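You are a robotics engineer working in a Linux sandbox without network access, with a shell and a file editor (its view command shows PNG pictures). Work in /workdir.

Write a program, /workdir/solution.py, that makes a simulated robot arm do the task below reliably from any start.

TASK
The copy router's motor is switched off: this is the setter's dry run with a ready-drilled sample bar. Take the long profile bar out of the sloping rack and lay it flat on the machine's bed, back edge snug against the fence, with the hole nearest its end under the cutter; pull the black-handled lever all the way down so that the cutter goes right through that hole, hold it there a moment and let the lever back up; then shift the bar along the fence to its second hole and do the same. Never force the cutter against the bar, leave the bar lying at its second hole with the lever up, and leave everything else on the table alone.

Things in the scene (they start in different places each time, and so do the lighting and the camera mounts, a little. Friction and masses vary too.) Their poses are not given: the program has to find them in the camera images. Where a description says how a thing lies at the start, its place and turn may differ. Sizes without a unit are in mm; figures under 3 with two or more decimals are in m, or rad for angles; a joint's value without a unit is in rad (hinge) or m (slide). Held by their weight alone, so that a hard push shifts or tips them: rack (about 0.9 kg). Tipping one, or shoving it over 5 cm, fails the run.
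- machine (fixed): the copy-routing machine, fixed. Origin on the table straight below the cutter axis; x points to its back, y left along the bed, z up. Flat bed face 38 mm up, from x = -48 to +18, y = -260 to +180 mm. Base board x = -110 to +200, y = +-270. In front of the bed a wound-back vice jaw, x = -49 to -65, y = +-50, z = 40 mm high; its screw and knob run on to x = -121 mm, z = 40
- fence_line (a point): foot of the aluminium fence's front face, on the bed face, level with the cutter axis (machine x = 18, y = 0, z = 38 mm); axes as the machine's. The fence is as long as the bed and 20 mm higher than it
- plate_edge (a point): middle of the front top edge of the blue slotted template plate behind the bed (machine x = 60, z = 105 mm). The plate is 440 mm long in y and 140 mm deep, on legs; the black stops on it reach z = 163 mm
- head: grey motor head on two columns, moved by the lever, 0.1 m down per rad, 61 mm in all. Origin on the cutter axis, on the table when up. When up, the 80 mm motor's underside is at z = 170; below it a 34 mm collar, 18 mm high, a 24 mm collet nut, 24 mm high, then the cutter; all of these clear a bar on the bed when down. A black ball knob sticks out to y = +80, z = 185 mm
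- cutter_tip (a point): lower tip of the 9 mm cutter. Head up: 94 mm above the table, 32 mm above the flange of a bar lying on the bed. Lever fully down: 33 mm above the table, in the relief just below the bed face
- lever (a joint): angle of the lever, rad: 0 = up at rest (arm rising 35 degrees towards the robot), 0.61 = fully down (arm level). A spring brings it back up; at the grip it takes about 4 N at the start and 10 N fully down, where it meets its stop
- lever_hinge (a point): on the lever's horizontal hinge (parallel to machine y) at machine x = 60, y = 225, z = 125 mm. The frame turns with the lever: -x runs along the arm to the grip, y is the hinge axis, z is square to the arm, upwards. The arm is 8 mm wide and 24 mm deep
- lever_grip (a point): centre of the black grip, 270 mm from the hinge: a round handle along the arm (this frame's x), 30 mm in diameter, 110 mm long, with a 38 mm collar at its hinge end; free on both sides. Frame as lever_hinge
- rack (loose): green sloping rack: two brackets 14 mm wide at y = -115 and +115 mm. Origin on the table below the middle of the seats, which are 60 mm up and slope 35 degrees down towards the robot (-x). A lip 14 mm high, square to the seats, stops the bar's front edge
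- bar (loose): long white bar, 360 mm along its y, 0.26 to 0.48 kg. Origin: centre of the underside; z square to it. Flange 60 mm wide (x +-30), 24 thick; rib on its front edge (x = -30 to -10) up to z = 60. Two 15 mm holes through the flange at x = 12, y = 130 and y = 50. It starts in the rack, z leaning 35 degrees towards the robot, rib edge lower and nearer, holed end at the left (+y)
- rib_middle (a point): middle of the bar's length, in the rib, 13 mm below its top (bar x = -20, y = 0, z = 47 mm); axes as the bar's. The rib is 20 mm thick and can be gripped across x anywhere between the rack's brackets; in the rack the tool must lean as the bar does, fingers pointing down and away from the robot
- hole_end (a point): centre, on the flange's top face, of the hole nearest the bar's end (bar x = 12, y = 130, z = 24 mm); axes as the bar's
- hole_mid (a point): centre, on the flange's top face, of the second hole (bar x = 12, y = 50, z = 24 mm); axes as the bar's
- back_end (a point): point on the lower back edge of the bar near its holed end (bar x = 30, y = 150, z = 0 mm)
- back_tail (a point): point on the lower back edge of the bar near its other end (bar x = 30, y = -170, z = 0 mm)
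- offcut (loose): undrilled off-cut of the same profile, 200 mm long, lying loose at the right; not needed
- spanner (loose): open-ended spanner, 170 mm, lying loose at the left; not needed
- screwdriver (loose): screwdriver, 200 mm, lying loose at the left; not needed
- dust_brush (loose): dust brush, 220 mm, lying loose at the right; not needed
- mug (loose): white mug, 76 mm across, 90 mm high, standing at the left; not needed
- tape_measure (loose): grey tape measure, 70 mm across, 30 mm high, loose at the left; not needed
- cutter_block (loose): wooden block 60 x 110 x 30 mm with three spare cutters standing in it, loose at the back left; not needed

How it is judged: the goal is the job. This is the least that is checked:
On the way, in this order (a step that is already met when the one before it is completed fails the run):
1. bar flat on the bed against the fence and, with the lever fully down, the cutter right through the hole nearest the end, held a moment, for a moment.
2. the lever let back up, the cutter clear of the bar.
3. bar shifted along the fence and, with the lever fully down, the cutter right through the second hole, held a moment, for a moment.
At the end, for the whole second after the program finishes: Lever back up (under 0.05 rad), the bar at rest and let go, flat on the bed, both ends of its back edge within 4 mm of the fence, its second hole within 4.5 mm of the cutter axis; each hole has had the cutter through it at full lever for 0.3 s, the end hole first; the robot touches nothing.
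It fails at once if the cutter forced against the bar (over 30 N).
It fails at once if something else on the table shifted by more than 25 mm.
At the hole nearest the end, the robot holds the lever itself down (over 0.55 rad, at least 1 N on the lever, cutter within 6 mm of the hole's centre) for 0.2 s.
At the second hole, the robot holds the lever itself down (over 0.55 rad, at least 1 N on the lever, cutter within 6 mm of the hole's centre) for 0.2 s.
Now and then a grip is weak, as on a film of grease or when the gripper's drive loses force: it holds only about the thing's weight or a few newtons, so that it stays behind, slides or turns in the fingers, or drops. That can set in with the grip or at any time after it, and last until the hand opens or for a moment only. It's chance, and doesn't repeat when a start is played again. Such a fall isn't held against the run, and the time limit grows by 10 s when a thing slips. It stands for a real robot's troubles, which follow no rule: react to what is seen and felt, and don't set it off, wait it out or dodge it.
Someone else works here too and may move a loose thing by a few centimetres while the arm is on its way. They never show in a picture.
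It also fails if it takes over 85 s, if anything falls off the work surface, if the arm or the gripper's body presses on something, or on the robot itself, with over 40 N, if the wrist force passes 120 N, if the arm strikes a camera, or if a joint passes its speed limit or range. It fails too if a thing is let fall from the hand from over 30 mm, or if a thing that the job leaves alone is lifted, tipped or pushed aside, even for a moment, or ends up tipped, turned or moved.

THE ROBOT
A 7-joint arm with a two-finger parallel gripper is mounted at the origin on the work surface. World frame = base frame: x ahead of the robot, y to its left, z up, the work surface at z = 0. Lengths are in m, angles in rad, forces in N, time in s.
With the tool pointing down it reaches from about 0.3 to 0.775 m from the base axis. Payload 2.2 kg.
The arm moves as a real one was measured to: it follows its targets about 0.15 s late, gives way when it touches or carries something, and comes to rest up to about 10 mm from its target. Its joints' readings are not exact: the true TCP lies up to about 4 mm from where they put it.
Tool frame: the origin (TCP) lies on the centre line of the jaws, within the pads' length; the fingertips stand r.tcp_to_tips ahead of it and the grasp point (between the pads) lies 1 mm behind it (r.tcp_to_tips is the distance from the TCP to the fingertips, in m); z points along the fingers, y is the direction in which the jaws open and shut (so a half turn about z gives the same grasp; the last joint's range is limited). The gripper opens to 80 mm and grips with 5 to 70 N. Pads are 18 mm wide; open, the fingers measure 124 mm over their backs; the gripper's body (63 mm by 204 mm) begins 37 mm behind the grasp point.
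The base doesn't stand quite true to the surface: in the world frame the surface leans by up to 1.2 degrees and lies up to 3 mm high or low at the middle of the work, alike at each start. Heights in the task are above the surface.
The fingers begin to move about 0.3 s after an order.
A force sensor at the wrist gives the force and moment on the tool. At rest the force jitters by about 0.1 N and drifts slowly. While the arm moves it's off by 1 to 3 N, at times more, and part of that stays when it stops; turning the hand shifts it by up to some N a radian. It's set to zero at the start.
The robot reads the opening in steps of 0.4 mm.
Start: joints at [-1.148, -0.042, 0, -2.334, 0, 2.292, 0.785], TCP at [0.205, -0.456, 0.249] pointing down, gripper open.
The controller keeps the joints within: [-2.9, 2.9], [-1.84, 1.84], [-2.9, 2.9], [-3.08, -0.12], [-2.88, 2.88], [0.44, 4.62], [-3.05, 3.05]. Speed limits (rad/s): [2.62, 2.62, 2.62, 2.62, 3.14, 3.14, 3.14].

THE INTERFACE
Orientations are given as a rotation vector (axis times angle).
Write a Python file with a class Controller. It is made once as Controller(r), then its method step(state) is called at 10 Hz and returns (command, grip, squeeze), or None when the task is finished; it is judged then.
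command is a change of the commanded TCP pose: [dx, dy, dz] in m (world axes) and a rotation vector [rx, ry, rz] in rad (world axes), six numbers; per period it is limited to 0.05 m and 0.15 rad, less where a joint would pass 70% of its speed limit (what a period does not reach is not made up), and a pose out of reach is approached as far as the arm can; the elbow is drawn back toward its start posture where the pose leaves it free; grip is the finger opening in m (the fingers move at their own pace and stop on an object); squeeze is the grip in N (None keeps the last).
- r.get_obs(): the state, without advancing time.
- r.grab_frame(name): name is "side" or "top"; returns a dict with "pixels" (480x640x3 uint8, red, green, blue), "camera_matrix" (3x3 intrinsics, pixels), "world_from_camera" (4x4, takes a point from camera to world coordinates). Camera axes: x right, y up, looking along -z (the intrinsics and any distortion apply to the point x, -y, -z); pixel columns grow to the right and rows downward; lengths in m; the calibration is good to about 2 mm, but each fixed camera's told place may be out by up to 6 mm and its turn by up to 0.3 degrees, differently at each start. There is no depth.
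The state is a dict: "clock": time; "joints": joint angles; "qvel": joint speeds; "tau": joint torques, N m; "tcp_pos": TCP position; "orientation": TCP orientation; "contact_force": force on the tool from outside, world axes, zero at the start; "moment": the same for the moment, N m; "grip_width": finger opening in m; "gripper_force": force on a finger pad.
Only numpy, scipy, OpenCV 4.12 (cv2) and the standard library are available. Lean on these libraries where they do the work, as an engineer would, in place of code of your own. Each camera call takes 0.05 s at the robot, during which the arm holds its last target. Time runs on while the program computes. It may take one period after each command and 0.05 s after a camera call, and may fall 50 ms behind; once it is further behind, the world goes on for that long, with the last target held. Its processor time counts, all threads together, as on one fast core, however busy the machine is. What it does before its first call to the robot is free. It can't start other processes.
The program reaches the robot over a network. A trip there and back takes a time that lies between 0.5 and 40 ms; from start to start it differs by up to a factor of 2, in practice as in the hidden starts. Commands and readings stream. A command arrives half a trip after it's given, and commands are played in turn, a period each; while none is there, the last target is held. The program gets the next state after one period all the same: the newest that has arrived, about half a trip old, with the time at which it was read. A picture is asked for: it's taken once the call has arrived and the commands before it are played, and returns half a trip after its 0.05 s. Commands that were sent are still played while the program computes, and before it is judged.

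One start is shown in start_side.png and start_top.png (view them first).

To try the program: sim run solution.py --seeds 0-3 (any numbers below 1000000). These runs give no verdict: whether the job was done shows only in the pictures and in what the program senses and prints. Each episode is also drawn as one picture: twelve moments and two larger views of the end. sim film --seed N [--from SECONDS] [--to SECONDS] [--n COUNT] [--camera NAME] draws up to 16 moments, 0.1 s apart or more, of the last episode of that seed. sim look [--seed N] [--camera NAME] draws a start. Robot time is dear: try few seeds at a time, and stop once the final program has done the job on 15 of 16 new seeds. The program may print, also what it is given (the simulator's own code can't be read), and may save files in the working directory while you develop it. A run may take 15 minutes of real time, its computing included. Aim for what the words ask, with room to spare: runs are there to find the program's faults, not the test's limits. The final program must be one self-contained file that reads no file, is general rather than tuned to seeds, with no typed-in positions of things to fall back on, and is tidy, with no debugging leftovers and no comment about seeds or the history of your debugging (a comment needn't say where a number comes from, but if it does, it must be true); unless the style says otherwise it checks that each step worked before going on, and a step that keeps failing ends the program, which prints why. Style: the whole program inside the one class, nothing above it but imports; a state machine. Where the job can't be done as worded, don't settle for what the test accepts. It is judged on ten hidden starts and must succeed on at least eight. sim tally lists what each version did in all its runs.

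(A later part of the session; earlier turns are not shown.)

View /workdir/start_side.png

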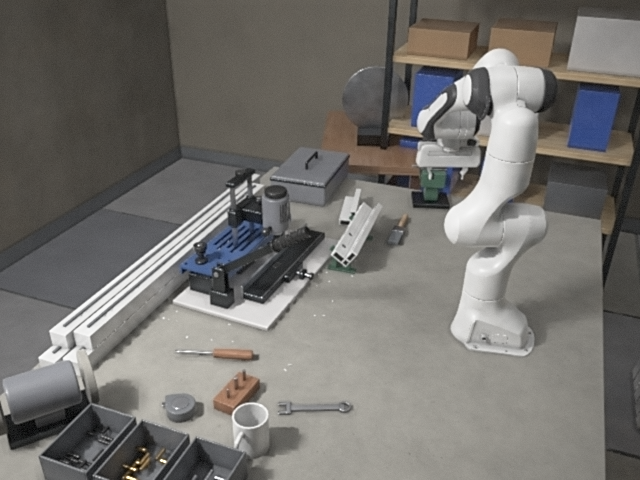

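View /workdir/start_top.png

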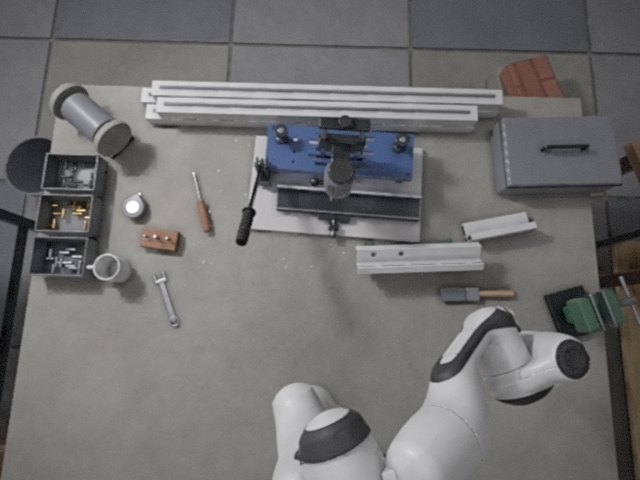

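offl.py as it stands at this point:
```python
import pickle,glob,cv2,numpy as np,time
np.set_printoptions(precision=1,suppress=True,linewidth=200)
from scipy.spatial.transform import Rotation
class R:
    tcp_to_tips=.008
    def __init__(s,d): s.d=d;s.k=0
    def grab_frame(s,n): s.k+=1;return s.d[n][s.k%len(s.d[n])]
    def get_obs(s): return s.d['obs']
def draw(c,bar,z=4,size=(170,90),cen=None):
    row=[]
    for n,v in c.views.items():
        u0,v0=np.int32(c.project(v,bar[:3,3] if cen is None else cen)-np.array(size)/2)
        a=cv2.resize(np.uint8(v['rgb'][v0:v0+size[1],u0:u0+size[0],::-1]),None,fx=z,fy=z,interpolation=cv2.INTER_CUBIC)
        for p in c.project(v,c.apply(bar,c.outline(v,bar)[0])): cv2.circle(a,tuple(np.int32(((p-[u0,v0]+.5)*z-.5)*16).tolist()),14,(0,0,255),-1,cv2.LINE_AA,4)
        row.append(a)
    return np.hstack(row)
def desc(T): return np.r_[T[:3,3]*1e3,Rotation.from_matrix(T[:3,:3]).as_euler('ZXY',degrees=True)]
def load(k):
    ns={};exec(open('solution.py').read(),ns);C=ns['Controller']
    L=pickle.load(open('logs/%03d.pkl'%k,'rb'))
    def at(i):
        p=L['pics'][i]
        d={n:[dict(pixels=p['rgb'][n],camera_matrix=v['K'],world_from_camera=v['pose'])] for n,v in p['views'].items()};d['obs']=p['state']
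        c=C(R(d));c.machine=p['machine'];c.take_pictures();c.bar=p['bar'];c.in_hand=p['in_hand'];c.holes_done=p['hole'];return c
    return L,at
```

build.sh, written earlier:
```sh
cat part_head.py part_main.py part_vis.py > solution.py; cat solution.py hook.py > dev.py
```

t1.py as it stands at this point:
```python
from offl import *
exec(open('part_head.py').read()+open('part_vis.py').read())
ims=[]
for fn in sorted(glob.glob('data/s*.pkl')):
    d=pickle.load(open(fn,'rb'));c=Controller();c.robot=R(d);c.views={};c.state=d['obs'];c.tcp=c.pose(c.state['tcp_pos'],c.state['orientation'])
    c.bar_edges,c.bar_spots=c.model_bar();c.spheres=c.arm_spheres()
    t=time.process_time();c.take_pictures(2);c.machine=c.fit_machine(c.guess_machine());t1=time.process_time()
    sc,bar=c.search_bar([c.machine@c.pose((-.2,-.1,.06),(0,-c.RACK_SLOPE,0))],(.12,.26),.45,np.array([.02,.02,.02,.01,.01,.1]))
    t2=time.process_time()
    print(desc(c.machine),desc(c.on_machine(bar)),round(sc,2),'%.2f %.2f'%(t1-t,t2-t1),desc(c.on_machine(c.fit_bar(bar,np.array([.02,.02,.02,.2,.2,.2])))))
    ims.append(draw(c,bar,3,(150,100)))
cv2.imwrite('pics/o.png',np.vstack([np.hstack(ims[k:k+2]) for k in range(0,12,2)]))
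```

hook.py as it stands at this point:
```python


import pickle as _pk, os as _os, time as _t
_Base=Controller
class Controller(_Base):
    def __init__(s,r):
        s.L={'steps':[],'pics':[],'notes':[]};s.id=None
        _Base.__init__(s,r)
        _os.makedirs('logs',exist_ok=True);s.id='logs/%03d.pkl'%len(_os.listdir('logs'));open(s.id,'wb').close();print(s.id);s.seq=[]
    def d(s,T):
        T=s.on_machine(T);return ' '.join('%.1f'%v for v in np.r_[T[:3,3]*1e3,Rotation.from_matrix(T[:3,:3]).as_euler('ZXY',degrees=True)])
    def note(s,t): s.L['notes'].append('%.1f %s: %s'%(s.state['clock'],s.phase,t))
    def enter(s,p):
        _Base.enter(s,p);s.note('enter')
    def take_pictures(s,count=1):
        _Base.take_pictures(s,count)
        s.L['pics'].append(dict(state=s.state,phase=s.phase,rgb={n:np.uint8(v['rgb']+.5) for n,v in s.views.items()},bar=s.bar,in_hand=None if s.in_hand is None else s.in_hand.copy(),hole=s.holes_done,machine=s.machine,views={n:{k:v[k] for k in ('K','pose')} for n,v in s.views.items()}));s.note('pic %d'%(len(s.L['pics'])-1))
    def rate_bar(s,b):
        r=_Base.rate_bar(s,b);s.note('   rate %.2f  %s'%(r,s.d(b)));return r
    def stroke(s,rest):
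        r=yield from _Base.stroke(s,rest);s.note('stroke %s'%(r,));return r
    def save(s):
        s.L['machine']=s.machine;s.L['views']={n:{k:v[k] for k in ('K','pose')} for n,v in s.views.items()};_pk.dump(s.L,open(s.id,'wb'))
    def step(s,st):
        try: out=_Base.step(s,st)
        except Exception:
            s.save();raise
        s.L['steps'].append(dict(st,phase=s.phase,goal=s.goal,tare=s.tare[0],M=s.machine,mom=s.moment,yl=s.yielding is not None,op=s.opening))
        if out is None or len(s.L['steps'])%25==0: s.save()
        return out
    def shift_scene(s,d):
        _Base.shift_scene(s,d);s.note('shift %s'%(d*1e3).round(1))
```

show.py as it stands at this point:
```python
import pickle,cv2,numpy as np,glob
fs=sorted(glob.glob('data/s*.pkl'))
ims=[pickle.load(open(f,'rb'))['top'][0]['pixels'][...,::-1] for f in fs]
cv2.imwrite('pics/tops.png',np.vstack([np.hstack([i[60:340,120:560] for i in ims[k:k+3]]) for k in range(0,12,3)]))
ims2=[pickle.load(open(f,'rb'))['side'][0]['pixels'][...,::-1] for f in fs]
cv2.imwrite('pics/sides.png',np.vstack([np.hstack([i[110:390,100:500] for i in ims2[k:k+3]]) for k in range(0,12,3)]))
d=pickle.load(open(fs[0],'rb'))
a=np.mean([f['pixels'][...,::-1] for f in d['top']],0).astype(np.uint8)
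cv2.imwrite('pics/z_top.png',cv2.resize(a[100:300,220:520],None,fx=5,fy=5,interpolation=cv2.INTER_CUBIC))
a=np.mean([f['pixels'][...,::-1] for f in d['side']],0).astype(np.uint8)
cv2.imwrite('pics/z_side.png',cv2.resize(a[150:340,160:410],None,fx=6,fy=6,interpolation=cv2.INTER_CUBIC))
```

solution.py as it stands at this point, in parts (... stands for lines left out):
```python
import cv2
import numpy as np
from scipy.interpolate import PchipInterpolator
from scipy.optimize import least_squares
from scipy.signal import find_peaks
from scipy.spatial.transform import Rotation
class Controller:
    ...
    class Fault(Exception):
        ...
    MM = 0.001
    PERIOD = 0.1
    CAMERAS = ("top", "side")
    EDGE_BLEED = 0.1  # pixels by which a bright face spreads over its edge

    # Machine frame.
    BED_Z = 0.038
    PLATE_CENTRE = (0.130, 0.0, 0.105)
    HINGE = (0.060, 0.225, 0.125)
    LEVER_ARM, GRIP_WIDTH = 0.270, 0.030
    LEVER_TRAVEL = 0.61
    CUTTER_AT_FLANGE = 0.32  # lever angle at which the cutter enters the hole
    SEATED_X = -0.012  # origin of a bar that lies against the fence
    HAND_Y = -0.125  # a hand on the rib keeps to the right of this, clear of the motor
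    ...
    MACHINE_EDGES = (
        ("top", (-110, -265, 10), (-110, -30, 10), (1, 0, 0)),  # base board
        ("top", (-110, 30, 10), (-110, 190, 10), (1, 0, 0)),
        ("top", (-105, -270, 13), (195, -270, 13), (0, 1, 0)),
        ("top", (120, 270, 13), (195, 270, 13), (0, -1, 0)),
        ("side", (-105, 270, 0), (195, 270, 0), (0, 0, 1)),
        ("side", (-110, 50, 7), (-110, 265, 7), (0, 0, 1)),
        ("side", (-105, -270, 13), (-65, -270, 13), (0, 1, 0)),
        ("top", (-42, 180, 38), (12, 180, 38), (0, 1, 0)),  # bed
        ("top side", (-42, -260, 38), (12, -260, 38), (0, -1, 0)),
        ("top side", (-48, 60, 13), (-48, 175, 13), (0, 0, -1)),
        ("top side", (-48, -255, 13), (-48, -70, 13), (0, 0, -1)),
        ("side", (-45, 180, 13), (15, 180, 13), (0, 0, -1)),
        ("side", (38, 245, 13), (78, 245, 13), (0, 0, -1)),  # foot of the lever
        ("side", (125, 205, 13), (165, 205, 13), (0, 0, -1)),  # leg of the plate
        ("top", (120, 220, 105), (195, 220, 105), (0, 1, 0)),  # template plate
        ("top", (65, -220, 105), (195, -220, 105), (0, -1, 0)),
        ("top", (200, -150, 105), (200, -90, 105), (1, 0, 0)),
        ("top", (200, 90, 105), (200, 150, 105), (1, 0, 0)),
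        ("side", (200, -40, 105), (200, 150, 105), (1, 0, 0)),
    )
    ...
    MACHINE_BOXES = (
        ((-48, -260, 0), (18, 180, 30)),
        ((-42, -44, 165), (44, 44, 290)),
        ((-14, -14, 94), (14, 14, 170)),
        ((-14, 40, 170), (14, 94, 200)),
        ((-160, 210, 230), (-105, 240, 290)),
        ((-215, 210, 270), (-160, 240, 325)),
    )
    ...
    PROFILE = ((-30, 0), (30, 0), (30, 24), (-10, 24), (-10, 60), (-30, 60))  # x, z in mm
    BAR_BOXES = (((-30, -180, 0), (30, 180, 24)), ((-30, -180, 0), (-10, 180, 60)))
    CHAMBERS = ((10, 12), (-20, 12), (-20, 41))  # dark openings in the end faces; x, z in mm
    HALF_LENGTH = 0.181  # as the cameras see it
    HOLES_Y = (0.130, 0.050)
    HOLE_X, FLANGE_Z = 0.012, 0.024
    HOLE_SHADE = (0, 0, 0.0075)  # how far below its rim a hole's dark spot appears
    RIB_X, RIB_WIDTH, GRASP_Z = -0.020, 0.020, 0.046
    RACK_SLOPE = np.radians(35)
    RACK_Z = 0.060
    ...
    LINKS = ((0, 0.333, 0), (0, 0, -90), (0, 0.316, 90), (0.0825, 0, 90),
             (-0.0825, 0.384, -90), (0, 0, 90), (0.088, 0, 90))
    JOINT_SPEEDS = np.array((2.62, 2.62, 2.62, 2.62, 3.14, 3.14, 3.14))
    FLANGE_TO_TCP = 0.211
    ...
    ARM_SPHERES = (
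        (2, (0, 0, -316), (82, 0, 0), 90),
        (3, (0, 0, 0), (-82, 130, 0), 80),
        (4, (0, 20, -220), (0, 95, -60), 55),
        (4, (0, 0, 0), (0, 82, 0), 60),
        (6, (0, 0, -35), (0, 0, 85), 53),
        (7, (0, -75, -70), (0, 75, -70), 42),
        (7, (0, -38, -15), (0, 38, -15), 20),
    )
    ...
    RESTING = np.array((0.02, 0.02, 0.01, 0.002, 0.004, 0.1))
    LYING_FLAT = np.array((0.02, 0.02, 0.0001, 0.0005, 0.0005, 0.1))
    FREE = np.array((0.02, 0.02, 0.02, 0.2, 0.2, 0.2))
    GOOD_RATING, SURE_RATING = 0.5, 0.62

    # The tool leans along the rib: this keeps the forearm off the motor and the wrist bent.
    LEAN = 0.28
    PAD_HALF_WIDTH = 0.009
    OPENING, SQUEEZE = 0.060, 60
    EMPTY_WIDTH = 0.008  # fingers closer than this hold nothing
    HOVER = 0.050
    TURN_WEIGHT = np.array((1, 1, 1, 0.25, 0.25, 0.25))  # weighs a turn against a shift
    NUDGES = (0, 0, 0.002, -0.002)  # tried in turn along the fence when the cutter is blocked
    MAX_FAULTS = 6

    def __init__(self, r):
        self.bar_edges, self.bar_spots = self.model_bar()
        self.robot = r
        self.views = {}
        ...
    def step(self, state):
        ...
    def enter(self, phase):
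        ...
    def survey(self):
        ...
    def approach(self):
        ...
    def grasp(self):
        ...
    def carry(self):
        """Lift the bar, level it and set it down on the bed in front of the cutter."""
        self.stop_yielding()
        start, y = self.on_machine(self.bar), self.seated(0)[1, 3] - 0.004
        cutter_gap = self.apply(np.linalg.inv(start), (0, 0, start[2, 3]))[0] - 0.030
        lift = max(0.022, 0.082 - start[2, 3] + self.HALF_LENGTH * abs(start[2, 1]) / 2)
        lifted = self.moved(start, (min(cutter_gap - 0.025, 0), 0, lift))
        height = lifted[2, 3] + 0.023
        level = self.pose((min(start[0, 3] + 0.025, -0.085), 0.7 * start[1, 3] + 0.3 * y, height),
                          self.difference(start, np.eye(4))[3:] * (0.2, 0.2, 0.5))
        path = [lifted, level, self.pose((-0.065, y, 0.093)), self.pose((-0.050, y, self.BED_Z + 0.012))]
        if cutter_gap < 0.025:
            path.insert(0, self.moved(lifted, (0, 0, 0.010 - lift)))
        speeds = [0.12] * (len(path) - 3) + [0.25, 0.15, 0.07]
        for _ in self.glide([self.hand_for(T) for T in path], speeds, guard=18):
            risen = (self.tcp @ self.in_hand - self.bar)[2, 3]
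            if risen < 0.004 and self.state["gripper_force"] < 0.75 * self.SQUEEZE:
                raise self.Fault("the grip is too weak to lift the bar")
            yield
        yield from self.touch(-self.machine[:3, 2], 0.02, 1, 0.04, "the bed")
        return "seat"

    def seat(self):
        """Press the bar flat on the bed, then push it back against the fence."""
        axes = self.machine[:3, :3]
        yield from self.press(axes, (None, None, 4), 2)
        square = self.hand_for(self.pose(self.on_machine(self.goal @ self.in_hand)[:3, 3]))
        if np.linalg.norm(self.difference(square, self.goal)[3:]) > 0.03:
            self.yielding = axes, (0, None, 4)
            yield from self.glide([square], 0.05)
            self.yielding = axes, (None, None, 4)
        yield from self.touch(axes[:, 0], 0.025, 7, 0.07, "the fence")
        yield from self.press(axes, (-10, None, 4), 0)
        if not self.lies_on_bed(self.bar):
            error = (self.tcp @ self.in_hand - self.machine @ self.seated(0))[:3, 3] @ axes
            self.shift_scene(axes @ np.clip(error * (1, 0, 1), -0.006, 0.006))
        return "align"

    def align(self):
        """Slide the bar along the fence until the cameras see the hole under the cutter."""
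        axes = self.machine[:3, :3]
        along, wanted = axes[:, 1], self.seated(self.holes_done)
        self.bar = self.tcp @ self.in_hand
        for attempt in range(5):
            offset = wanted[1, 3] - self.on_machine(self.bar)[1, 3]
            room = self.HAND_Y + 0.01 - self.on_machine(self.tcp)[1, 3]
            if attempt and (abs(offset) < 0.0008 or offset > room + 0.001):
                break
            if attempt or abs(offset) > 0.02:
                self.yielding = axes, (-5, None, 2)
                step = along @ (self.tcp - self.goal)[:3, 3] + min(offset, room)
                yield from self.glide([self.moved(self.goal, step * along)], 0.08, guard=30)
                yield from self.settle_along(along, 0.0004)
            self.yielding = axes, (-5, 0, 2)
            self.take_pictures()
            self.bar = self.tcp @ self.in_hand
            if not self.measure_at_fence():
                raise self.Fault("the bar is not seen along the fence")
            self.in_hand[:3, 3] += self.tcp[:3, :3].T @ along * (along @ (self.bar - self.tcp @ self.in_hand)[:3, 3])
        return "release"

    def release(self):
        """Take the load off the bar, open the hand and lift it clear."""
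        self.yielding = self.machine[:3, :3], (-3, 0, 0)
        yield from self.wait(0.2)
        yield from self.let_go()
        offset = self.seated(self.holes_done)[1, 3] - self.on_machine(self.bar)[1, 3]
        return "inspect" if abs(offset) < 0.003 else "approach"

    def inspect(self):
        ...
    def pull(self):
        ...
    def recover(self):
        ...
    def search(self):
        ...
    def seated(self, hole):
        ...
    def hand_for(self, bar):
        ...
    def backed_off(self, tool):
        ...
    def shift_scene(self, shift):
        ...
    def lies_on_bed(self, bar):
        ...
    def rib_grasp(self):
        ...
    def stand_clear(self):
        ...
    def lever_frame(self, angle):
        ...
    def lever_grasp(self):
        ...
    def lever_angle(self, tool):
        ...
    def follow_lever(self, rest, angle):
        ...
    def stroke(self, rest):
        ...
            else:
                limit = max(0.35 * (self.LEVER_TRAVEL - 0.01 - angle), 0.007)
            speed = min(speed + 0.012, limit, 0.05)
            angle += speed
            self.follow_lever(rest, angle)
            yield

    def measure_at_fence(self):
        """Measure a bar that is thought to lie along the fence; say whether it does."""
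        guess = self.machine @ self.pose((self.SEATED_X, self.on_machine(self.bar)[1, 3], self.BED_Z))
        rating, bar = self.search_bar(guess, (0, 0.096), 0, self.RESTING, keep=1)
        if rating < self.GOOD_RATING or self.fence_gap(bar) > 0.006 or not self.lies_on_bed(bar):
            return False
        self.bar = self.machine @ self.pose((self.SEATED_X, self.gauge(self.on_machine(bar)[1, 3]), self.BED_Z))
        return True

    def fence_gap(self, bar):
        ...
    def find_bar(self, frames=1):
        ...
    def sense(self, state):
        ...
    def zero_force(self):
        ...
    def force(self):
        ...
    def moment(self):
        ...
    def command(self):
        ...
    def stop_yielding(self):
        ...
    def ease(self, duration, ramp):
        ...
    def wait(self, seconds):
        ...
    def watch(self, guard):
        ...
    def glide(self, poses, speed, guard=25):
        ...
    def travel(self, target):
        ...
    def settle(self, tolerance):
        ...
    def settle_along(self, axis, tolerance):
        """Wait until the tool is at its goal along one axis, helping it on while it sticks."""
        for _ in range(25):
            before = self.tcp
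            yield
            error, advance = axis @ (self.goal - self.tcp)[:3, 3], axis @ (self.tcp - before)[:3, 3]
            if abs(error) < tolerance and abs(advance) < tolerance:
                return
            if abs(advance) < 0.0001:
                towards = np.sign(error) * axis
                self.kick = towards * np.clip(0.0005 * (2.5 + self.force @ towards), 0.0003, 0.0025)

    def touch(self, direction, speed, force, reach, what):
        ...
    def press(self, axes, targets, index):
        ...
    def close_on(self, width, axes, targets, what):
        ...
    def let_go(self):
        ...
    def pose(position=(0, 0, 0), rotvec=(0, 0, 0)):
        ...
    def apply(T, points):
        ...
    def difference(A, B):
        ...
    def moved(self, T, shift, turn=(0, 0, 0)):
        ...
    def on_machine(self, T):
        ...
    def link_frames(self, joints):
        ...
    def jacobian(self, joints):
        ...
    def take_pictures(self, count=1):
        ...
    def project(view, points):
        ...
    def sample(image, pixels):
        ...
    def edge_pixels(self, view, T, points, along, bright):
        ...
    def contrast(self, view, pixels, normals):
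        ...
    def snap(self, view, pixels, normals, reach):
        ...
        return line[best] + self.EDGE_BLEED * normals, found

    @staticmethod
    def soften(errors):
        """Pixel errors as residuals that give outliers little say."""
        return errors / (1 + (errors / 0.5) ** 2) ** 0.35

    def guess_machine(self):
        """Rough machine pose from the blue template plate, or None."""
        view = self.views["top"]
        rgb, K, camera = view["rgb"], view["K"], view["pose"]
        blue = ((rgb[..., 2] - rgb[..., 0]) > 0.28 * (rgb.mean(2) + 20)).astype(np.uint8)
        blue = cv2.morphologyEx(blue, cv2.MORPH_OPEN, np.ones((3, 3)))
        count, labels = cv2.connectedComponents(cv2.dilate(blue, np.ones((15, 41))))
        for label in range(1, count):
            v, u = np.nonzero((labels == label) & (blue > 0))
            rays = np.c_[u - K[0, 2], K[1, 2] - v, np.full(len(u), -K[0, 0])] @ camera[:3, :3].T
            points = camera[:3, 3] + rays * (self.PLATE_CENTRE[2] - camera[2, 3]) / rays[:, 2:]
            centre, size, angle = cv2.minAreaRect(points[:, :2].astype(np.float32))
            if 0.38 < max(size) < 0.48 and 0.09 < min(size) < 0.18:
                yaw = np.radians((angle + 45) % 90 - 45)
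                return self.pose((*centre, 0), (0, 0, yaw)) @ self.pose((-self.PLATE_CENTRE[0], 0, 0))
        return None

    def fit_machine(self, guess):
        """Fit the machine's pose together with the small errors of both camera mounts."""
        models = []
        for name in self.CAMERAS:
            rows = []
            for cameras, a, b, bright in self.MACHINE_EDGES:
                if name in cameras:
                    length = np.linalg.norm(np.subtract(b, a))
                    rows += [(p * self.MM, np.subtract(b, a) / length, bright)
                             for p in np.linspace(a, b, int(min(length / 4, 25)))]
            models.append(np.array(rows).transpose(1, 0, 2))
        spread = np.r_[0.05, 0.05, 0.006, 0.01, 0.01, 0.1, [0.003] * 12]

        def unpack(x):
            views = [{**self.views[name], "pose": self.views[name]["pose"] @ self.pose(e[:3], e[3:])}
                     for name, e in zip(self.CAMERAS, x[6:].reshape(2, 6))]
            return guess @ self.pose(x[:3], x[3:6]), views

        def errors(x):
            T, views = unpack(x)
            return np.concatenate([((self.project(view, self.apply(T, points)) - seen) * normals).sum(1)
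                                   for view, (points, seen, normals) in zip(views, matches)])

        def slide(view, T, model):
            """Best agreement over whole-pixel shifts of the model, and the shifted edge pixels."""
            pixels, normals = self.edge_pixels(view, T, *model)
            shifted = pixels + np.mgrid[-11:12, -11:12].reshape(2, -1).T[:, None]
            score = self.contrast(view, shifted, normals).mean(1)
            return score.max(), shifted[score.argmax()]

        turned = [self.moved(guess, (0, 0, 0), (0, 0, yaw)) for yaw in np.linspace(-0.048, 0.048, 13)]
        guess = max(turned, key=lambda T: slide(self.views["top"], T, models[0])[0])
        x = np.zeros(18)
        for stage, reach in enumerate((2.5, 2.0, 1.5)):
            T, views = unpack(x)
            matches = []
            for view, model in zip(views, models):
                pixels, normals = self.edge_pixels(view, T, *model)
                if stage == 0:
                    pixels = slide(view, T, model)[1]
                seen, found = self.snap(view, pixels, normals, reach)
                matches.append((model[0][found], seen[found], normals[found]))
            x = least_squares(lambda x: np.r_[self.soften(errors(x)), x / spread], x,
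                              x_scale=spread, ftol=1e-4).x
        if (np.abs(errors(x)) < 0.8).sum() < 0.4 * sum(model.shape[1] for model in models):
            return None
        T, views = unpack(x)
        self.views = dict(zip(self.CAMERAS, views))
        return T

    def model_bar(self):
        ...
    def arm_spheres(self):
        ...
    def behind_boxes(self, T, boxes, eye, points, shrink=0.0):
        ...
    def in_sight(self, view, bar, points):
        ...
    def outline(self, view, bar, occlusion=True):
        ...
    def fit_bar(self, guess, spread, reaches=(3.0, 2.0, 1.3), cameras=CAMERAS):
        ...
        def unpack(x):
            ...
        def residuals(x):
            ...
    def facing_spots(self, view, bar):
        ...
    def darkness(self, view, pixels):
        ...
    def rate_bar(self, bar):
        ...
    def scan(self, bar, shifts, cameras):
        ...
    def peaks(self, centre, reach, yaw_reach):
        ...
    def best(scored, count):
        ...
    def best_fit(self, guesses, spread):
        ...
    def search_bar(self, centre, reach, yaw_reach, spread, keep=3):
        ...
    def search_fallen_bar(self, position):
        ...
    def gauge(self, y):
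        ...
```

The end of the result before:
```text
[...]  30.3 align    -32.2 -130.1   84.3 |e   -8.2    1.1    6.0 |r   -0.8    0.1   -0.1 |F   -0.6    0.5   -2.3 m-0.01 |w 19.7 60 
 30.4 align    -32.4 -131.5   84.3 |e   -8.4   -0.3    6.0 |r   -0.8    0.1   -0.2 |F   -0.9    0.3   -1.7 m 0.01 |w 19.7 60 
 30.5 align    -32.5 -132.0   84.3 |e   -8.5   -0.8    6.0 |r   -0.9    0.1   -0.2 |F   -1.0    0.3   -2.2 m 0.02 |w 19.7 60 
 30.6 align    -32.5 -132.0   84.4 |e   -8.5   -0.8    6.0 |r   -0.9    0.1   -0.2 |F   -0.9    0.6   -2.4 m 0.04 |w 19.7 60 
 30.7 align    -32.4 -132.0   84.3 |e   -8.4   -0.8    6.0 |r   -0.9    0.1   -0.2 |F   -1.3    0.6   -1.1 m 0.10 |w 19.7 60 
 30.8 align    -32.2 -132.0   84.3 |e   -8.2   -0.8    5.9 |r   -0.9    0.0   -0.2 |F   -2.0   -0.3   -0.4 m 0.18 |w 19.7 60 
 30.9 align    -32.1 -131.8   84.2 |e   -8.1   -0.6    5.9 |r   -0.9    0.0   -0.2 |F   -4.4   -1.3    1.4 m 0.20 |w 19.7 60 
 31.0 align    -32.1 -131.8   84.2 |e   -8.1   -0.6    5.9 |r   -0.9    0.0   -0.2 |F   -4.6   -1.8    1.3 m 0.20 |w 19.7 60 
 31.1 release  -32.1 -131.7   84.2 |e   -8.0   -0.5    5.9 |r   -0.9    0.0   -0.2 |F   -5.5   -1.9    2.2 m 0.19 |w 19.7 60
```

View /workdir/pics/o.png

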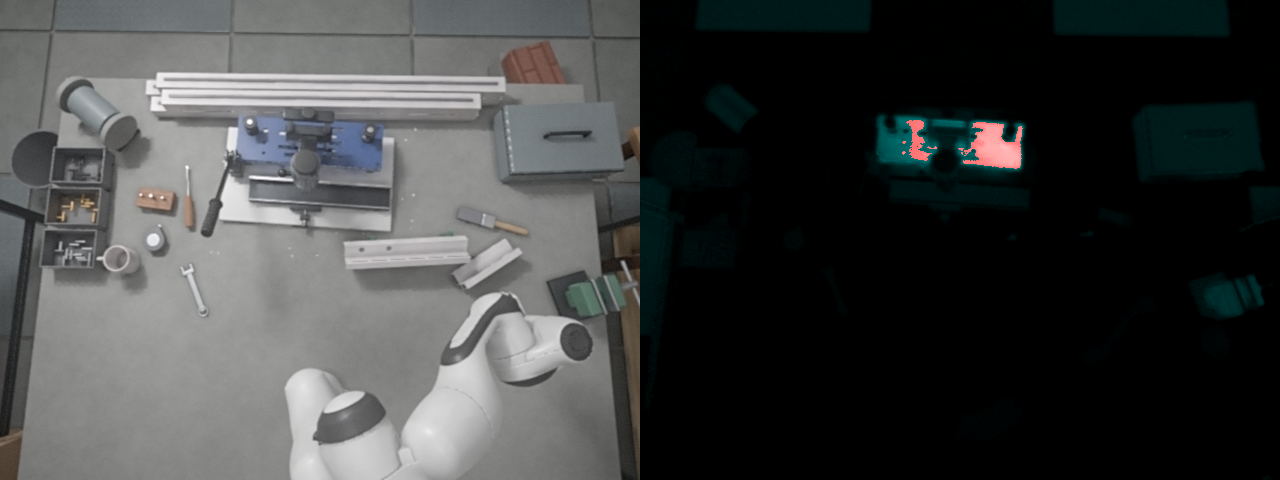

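```bash
cd /workdir; python3 - <<'E'
s=open('part_vis.py').read()
def rep(a,b):
    global s
    assert a in s,a
    s=s.replace(a,b)
a=s.index("    def guess_machine");b=s.index("    def fit_machine")
s=s[:a]+'''    def guess_machine(self):
        """Rough machine pose from the blue patch that is most like the template plate, or None."""
        view = self.views["top"]
        K, camera = view["K"], view["pose"]
        red, green, blue = cv2.split(cv2.GaussianBlur(view["rgb"], (0, 0), 1))
        blueness = (blue - (red + green) / 2) / (green + 20)
        blueness -= np.median(blueness[::4, ::4])
        guess, least = None, 0.07
        for threshold in (0.35, 0.27, 0.2, 0.15, 0.11, 0.08):
            mask = cv2.morphologyEx(np.uint8(blueness > threshold), cv2.MORPH_OPEN, np.ones((3, 3)))
            count, labels = cv2.connectedComponents(cv2.dilate(mask, np.ones((5, 35))))
            rows, columns = np.nonzero(mask)
            for label in range(1, count):
                v, u = (part[labels[rows, columns] == label] for part in (rows, columns))
                rays = np.c_[u - K[0, 2], K[1, 2] - v, np.full(len(u), -K[0, 0])] @ camera[:3, :3].T
                points = camera[:3, 3] + rays * (self.PLATE_CENTRE[2] - camera[2, 3]) / rays[:, 2:]
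                centre, size, angle = cv2.minAreaRect(points[:, :2].astype(np.float32))
                misfit = np.abs(np.sort(size) - self.PLATE_SIZE).sum()
                if misfit < least:
                    least, yaw = misfit, np.radians((angle + 45) % 90 - 45)
                    guess = self.pose((*centre, 0), (0, 0, yaw)) @ self.pose((-self.PLATE_CENTRE[0], 0, 0))
        return guess

'''+s[b:]
open('part_vis.py','w').write(s)
s=open('part_head.py').read()
rep("PLATE_CENTRE = (0.130, 0.0, 0.105)","PLATE_CENTRE, PLATE_SIZE = (0.130, 0.0, 0.105), (0.140, 0.440)")
open('part_head.py','w').write(s)
s=open('part_main.py').read()
a=s.index("    def align(");b=s.index("    def release(")
s=s[:a]+'''    def align(self):
        """Slide the bar along the fence until the cameras see the hole under the cutter."""
        axes = self.machine[:3, :3]
        wanted = self.seated(self.holes_done)[1, 3]
        if self.lies_on_bed(self.bar):
            self.bar = self.tcp @ self.in_hand
        else:
            self.look_while_holding()
        for _ in range(3):
            hand = self.on_machine(self.tcp)[1, 3]
            offset = wanted - self.on_machine(self.bar)[1, 3]
            if abs(offset) < 0.001 or hand + offset > self.HAND_Y + 0.01:
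                break
            if offset < 0.6 * self.RUN_UP:
                yield from self.slide_to(hand + offset - self.RUN_UP)
            yield from self.slide_to(hand + offset)
            self.yielding = axes, (-5, 0, 2)
            yield from self.wait(0.2)
            self.look_while_holding()
        return "release"

'''+s[b:]
rep('''    def measure_at_fence(''','''    def slide_to(self, y):
        """Slide the held bar along the fence until the hand is at this machine y, then brake."""
        axes = self.machine[:3, :3]
        sign = np.sign(y - self.on_machine(self.tcp)[1, 3])
        direction, advance, feed = sign * axes[:, 1], 0.0, 0.0
        for _ in range(50):
            remaining = sign * (y - self.on_machine(self.tcp)[1, 3])
            if remaining < 1.2 * advance + 0.0001:
                self.feed = -0.003 * direction
                yield
                return
            feed = np.clip(0.17 * (remaining - 2.5 * advance), 0.0005, min(feed + 0.003, 0.008))
            slack = max(1.5 + self.force @ direction, 0) if advance < 0.0002 else 0
            self.feed = (feed + 0.0005 * slack) * direction
            self.yielding = axes, (-5, self.force @ axes[:, 1], 2)
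            before = self.tcp
            yield
            self.watch(30)
            advance = direction @ (self.tcp - before)[:3, 3]
        raise self.Fault("the bar does not slide")

    def look_while_holding(self):
        self.take_pictures()
        self.bar = self.tcp @ self.in_hand
        if not self.measure_at_fence():
            raise self.Fault("the bar is not seen along the fence")
        self.in_hand = np.linalg.inv(self.tcp) @ self.bar

    def measure_at_fence(''')
rep('''self.seated(0)[1, 3] - 0.004''','''self.seated(0)[1, 3] - self.RUN_UP''')
rep("    HOVER = 0.050\n","    HOVER = 0.050\n    RUN_UP = 0.010  # a slide must be about this long to be free of the jerk it starts with\n")
s=s.replace("self.kick","self.feed")
rep('''            if abs(error) < tolerance and abs(advance) < tolerance:
                return
            if abs(advance) < 0.0001:
                towards = np.sign(error) * axis
                self.feed = towards * np.clip(0.0005 * (2.5 + self.force @ towards), 0.0003, 0.0025)
''','''            if abs(error) < tolerance:
                return
            if abs(advance) < 0.0002:
                self.feed = 0.002 * np.sign(error) * axis
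''')
rep("(-10, None, 4), 0)","(-8, None, 3), 0)")
open('part_main.py','w').write(s)
s=open('hook.py').read()
rep("s.id='logs/%03d.pkl'%len(_os.listdir('logs'));open(s.id,'wb').close();","s.id=_claim();")
rep("_Base=Controller\n","""_Base=Controller
def _claim():
    for k in range(len(_os.listdir('logs')),999):
        try: open('logs/%03d.pkl'%k,'xb').close();return 'logs/%03d.pkl'%k
        except FileExistsError: pass
""")
open('hook.py','w').write(s)
E
sh build.sh; cat > t11.py <<'E'
from offl import *
ns={};exec(open('solution.py').read(),ns)
D=[pickle.load(open(fn,'rb')) for fn in sorted(glob.glob('data/s*.pkl'))]
for k in range(10,17):
    L=pickle.load(open('logs/%03d.pkl'%k,'rb'));p=L['pics'][0]
    d={n:[dict(pixels=p['rgb'][n],camera_matrix=v['K'],world_from_camera=v['pose'])] for n,v in p['views'].items()};d['obs']=p['state'];D.append(d)
for d in D:
    c=ns['Controller'](R(d));list(c.survey());print(desc(c.on_machine(c.guess_machine()))[[0,1,3]],desc(c.machine),desc(c.on_machine(c.bar)),round(c.rate_bar(c.bar),2))
E
python3 t11.py; cat > sm.py <<'E'
import sys,pickle,numpy as np
for k in eval(sys.argv[1]):
    L=pickle.load(open('logs/%03d.pkl'%k,'rb'));print('== log',k)
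    out=[];best=None
    for n in L['notes']+['0 x: enter']:
        if ' rate ' in n:
            w=n.split()
            if best is None or float(w[3])>float(best[3]): best=w
            continue
        if best: out.append('[%s r%s x%s y%s z%s a%s]'%(best[1][:4],*best[3:8]));best=None
        if 'enter' in n and n.split()[1][:-1] in ('grasp','pull','align','recover','search','inspect'): out.append(n.split(':')[0])
        elif 'stroke' in n: out.append('stroke '+n.split()[-1][:5])
        elif 'shift' in n or 'gauge' in n: out.append(n.split(': ')[1])
    print(' '.join(out))
    w=[(round(s['clock'],1),s['phase'],round(s['gripper_force'])) for a,s in zip(L['steps'],L['steps'][1:]) if s['op']==0 and abs(a['grip_width']-s['grip_width'])<.0005 and .015<s['grip_width']<.033 and s['gripper_force']<50]
    if w: print('   WEAK',w[0],w[-1],len(w))
E
cat >> hook.py <<'E'
    def gauge(s,y):
        y=_Base.gauge(s,y);s.note('gauge<%.1f>'%(y*1e3));return y
E
sh build.sh;  sim run dev.py --seeds 15-18 | grep -v drawn; python3 sm.py "range(17,21)"
```

```text
[-2.8 -0.4  0.5] [641.7   0.3  -5.4  -3.3   0.1   0.8] [-175.  -136.4   57.1    5.9   -0.2  -34.9] 0.89
[-4.  -6.2  0.2] [635.5  83.1  -4.4   3.    0.1   0.6] [-204.9 -210.5   59.3   -6.1    0.2  -35. ] 0.89
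[-3.1  0.1  0.4] [633.4 -30.9  -2.4  -2.8   0.1   0.6] [-167.5 -166.3   57.1   -2.3   -0.4  -35. ] 0.89
[-4.5 -0.4  0.7] [644.7 -94.6  -1.5   0.6  -0.1   0.7] [-215.4 -101.6   56.3    0.4   -0.3  -35. ] 0.93
[-4.8 -2.3  0.6] [649.3  40.4  -9.   -2.9   0.3   0.6] [-187.  -235.8   58.5    8.6   -0.1  -34.9] 0.9
[-3.6 -3.6  1.1] [648.8  65.1  -5.2  -1.6   0.3   0.3] [-180.8 -255.6   56.7   10.5    0.6  -35. ] 0.9
[-1.9 -1.6  0.6] [643.5 -17.9  -3.6  -1.6   0.    0.9] [-195.1 -230.3   56.8    1.3   -0.8  -34.9] 0.92
[-2.6  1.3 -0.2] [639.  -88.9  -0.8  -0.6  -0.    0.5] [-206.9  -96.4   56.7  -14.2   -0.1  -35. ] 0.74
[-4.8 -0.1  0.3] [637.   19.2  -3.7   1.9  -0.1   0.8] [-189.3 -173.1   59.3   -7.    -1.1  -34.9] 0.92
[-4.6  0.6 -0.4] [632.5  50.6  -6.6   1.8   0.1   0.7] [-173.8 -262.3   55.5   13.7    0.4  -35. ] 0.93
[-2.1 -0.9  0.4] [618.3  52.5  -3.8  -3.1   0.3   0.6] [-172.4 -266.7   59.9   -1.3   -1.   -34.9] 0.92
[-4.2 -1.7  0.6] [646.2 -89.3  -5.4  -2.5   0.1   0.6] [-212.   -97.3   58.3   -5.1   -0.4  -35. ] 0.95
[-4.2 -1.9  0.6] [646.5 -89.6  -5.6  -2.5   0.1   0.7] [-212.1  -97.3   58.1   -5.1   -0.4  -35. ] 0.94
[-2.7 -0.8  0.3] [618.4  52.3  -4.2  -3.    0.2   0.5] [-172.5 -266.4   60.2   -1.3   -1.   -34.9] 0.93
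[-2.3 -3.2  1.1] [623.1  27.9  -4.5  -2.4   0.    0.7] [-170.1 -246.2   60.5   -2.    -0.6  -35. ] 0.89
[-1.2 -0.6  0.4] [646.  -19.6  -1.4  -1.7   0.1   0.7] [-190.  -143.6   57.9    1.3   -0.8  -34.9] 0.94
[-4.  -1.3 -0.1] [636.2 -12.6  -1.5   2.6   0.    0.6] [-208.6 -209.6   57.5    2.3    0.3  -35. ] 0.89
[-6.1 -4.4  0.8] [621.5  50.2  -5.1  -3.2   0.1   0.8] [-165.9 -306.7   57.     6.9   -0.8  -35. ] 0.88
[-2.7 -4.4  1. ] [627.2 -32.   -1.2  -1.2   0.    0.6] [-187.1 -188.9   56.4    5.1    0.3  -35. ] 0.92
seed 15: ran (67.01 s, 0.96 s of it while the program computed)
  peaks (forces smoothed over 0.04 s; joint_speed as a share of its limit): {'wrist_N': 20.9, 'joint_speed': 0.53}
  printed:
    logs/019.pkl
    Both holes done.
seed 16: ran (58.49 s, 0.76 s of it while the program computed)
  peaks (forces smoothed over 0.04 s; joint_speed as a share of its limit): {'wrist_N': 22.18, 'joint_speed': 0.53}
  printed:
    logs/018.pkl
    Both holes done.
seed 17: ran (59.15 s, 0.71 s of it while the program computed)
  peaks (forces smoothed over 0.04 s; joint_speed as a share of its limit): {'wrist_N': 21.77, 'joint_speed': 0.52}
  printed:
    logs/017.pkl
    Both holes done.
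seed 18: ran (57.1 s, 0.87 s of it while the program computed)
  peaks (forces smoothed over 0.04 s; joint_speed as a share of its limit): {'wrist_N': 22.48, 'joint_speed': 0.52}
  printed:
    logs/020.pkl
    Both holes done.
4 run
== log 17
[surv r0.90 x-199.0 y-148.1 z57.0 a-0.6] [appr r0.91 x-198.9 y-148.3 z56.5 a-0.7] 2.8 grasp shift [-1.9  0.   2.8] shift [ 3.2 -0.1  2.2] shift [ 0.6 -0.  -2.8] 12.3 align [alig r0.89 x-12.4 y-140.0 z35.3 a0.3] gauge<-138.6> [alig r0.89 x-11.6 y-132.6 z34.3 a0.4] gauge<-131.6> [alig r0.89 x-11.9 y-131.5 z34.5 a0.3] gauge<-130.7> 19.0 inspect [insp r0.90 x-12.5 y-130.9 z34.8 a0.3] gauge<-130.9> 22.0 pull stroke 0.620 [appr r0.89 x-12.7 y-130.9 z34.9 a0.2] gauge<-130.4> 35.4 grasp shift [ 0.2 -0.  -0. ] 38.7 align [alig r0.87 x-12.2 y-50.1 z34.6 a0.2] gauge<-50.3> 43.8 inspect [insp r0.91 x-12.1 y-50.4 z34.5 a0.3] gauge<-50.5> 46.9 pull stroke 0.619 56.8 inspect [insp r0.91 x-12.1 y-50.4 z34.5 a0.3] gauge<-50.6>
== log 18
[surv r0.91 x-187.2 y-188.8 z56.2 a5.2] [appr r0.94 x-188.2 y-189.0 z58.8 a4.5] 2.9 grasp shift [-0.5 -0.   0.7] shift [0.1 0.  0. ] shift [-2.3  0.1 -0.5] 12.4 align [alig r0.81 x-11.6 y-141.1 z35.3 a0.7] gauge<-140.0> [alig r0.81 x-11.9 y-132.0 z35.2 a0.5] gauge<-131.2> [alig r0.82 x-12.0 y-130.2 z35.6 a0.6] gauge<-130.4> 18.9 inspect [insp r0.80 x-12.4 y-130.9 z35.0 a0.5] gauge<-130.5> 21.9 pull stroke 0.612 [appr r0.81 x-12.8 y-130.3 z35.3 a0.3] gauge<-129.9> 35.2 grasp shift [-1.4  0.   0. ] 38.1 align [alig r0.85 x-11.9 y-51.4 z34.2 a0.4] gauge<-50.3> 43.3 inspect [insp r0.82 x-12.2 y-50.9 z34.4 a0.5] gauge<-50.3> 46.3 pull stroke 0.615 56.1 inspect [insp r0.82 x-12.1 y-50.9 z34.4 a0.5] gauge<-50.3>
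== log 19
[surv r0.88 x-165.9 y-306.9 z57.0 a6.9] [appr r0.92 x-166.6 y-306.1 z58.2 a6.9] 2.8 grasp shift [-2.1 -0.1  3.2] shift [1.4 0.1 1. ] shift [-0.7  0.  -1. ] 12.8 align [alig r0.79 x-12.5 y-140.4 z35.6 a0.5] gauge<-140.1> [alig r0.78 x-12.3 y-130.8 z35.2 a0.5] gauge<-130.3> 16.3 inspect [insp r0.74 x-13.0 y-131.0 z34.5 a0.4] gauge<-130.9> 19.3 pull stroke 0.615 [appr r0.70 x-12.8 y-131.0 z34.2 a0.5] gauge<-130.8> 32.7 grasp shift [-1.2  0.1  0. ] 37.0 align [alig r0.77 x-10.7 y-130.4 z34.6 a1.0] gauge<-130.1> [appr r0.73 x-11.3 y-132.1 z33.4 a0.4] gauge<-130.0> 43.6 grasp shift [ 2.6 -0.1 -0. ] 46.4 align [alig r0.79 x-12.6 y-49.8 z34.5 a0.5] gauge<-49.3> 51.6 inspect [insp r0.77 x-12.5 y-49.5 z34.5 a0.6] gauge<-49.4> 54.7 pull stroke 0.612 64.6 inspect [insp r0.81 x-12.3 y-49.8 z34.3 a0.6] gauge<-49.5>
   WEAK (34.6, 'seat', 8) (40.7, 'release', 7) 56
== log 20
[surv r0.92 x-159.4 y-240.7 z58.1 a3.7] [appr r0.90 x-159.4 y-240.6 z58.2 a3.7] 2.7 grasp shift [-5.2 -0.   7.6] shift [1.1 0.  0.8] shift [-0.4  0.  -1.5] 11.8 align [alig r0.86 x-12.9 y-139.4 z36.7 a0.2] gauge<-140.0> [alig r0.88 x-12.5 y-130.5 z36.1 a0.3] gauge<-130.8> 15.1 inspect [insp r0.77 x-13.3 y-130.0 z36.1 a0.4] gauge<-130.8> 18.1 pull stroke 0.618 [appr r0.82 x-13.2 y-130.0 z36.0 a0.4] gauge<-130.6> 31.6 grasp shift [-1.8  0.1  0. ] 34.5 align [alig r0.90 x-12.2 y-60.3 z35.0 a0.2] gauge<-60.4> [alig r0.91 x-11.9 y-50.3 z34.6 a0.2] gauge<-49.6> 41.6 inspect [insp r0.84 x-11.8 y-50.5 z34.7 a0.4] gauge<-49.8> 44.7 pull stroke 0.621 54.7 inspect [insp r0.85 x-11.9 y-50.4 z34.9 a0.4] gauge<-49.8>
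```

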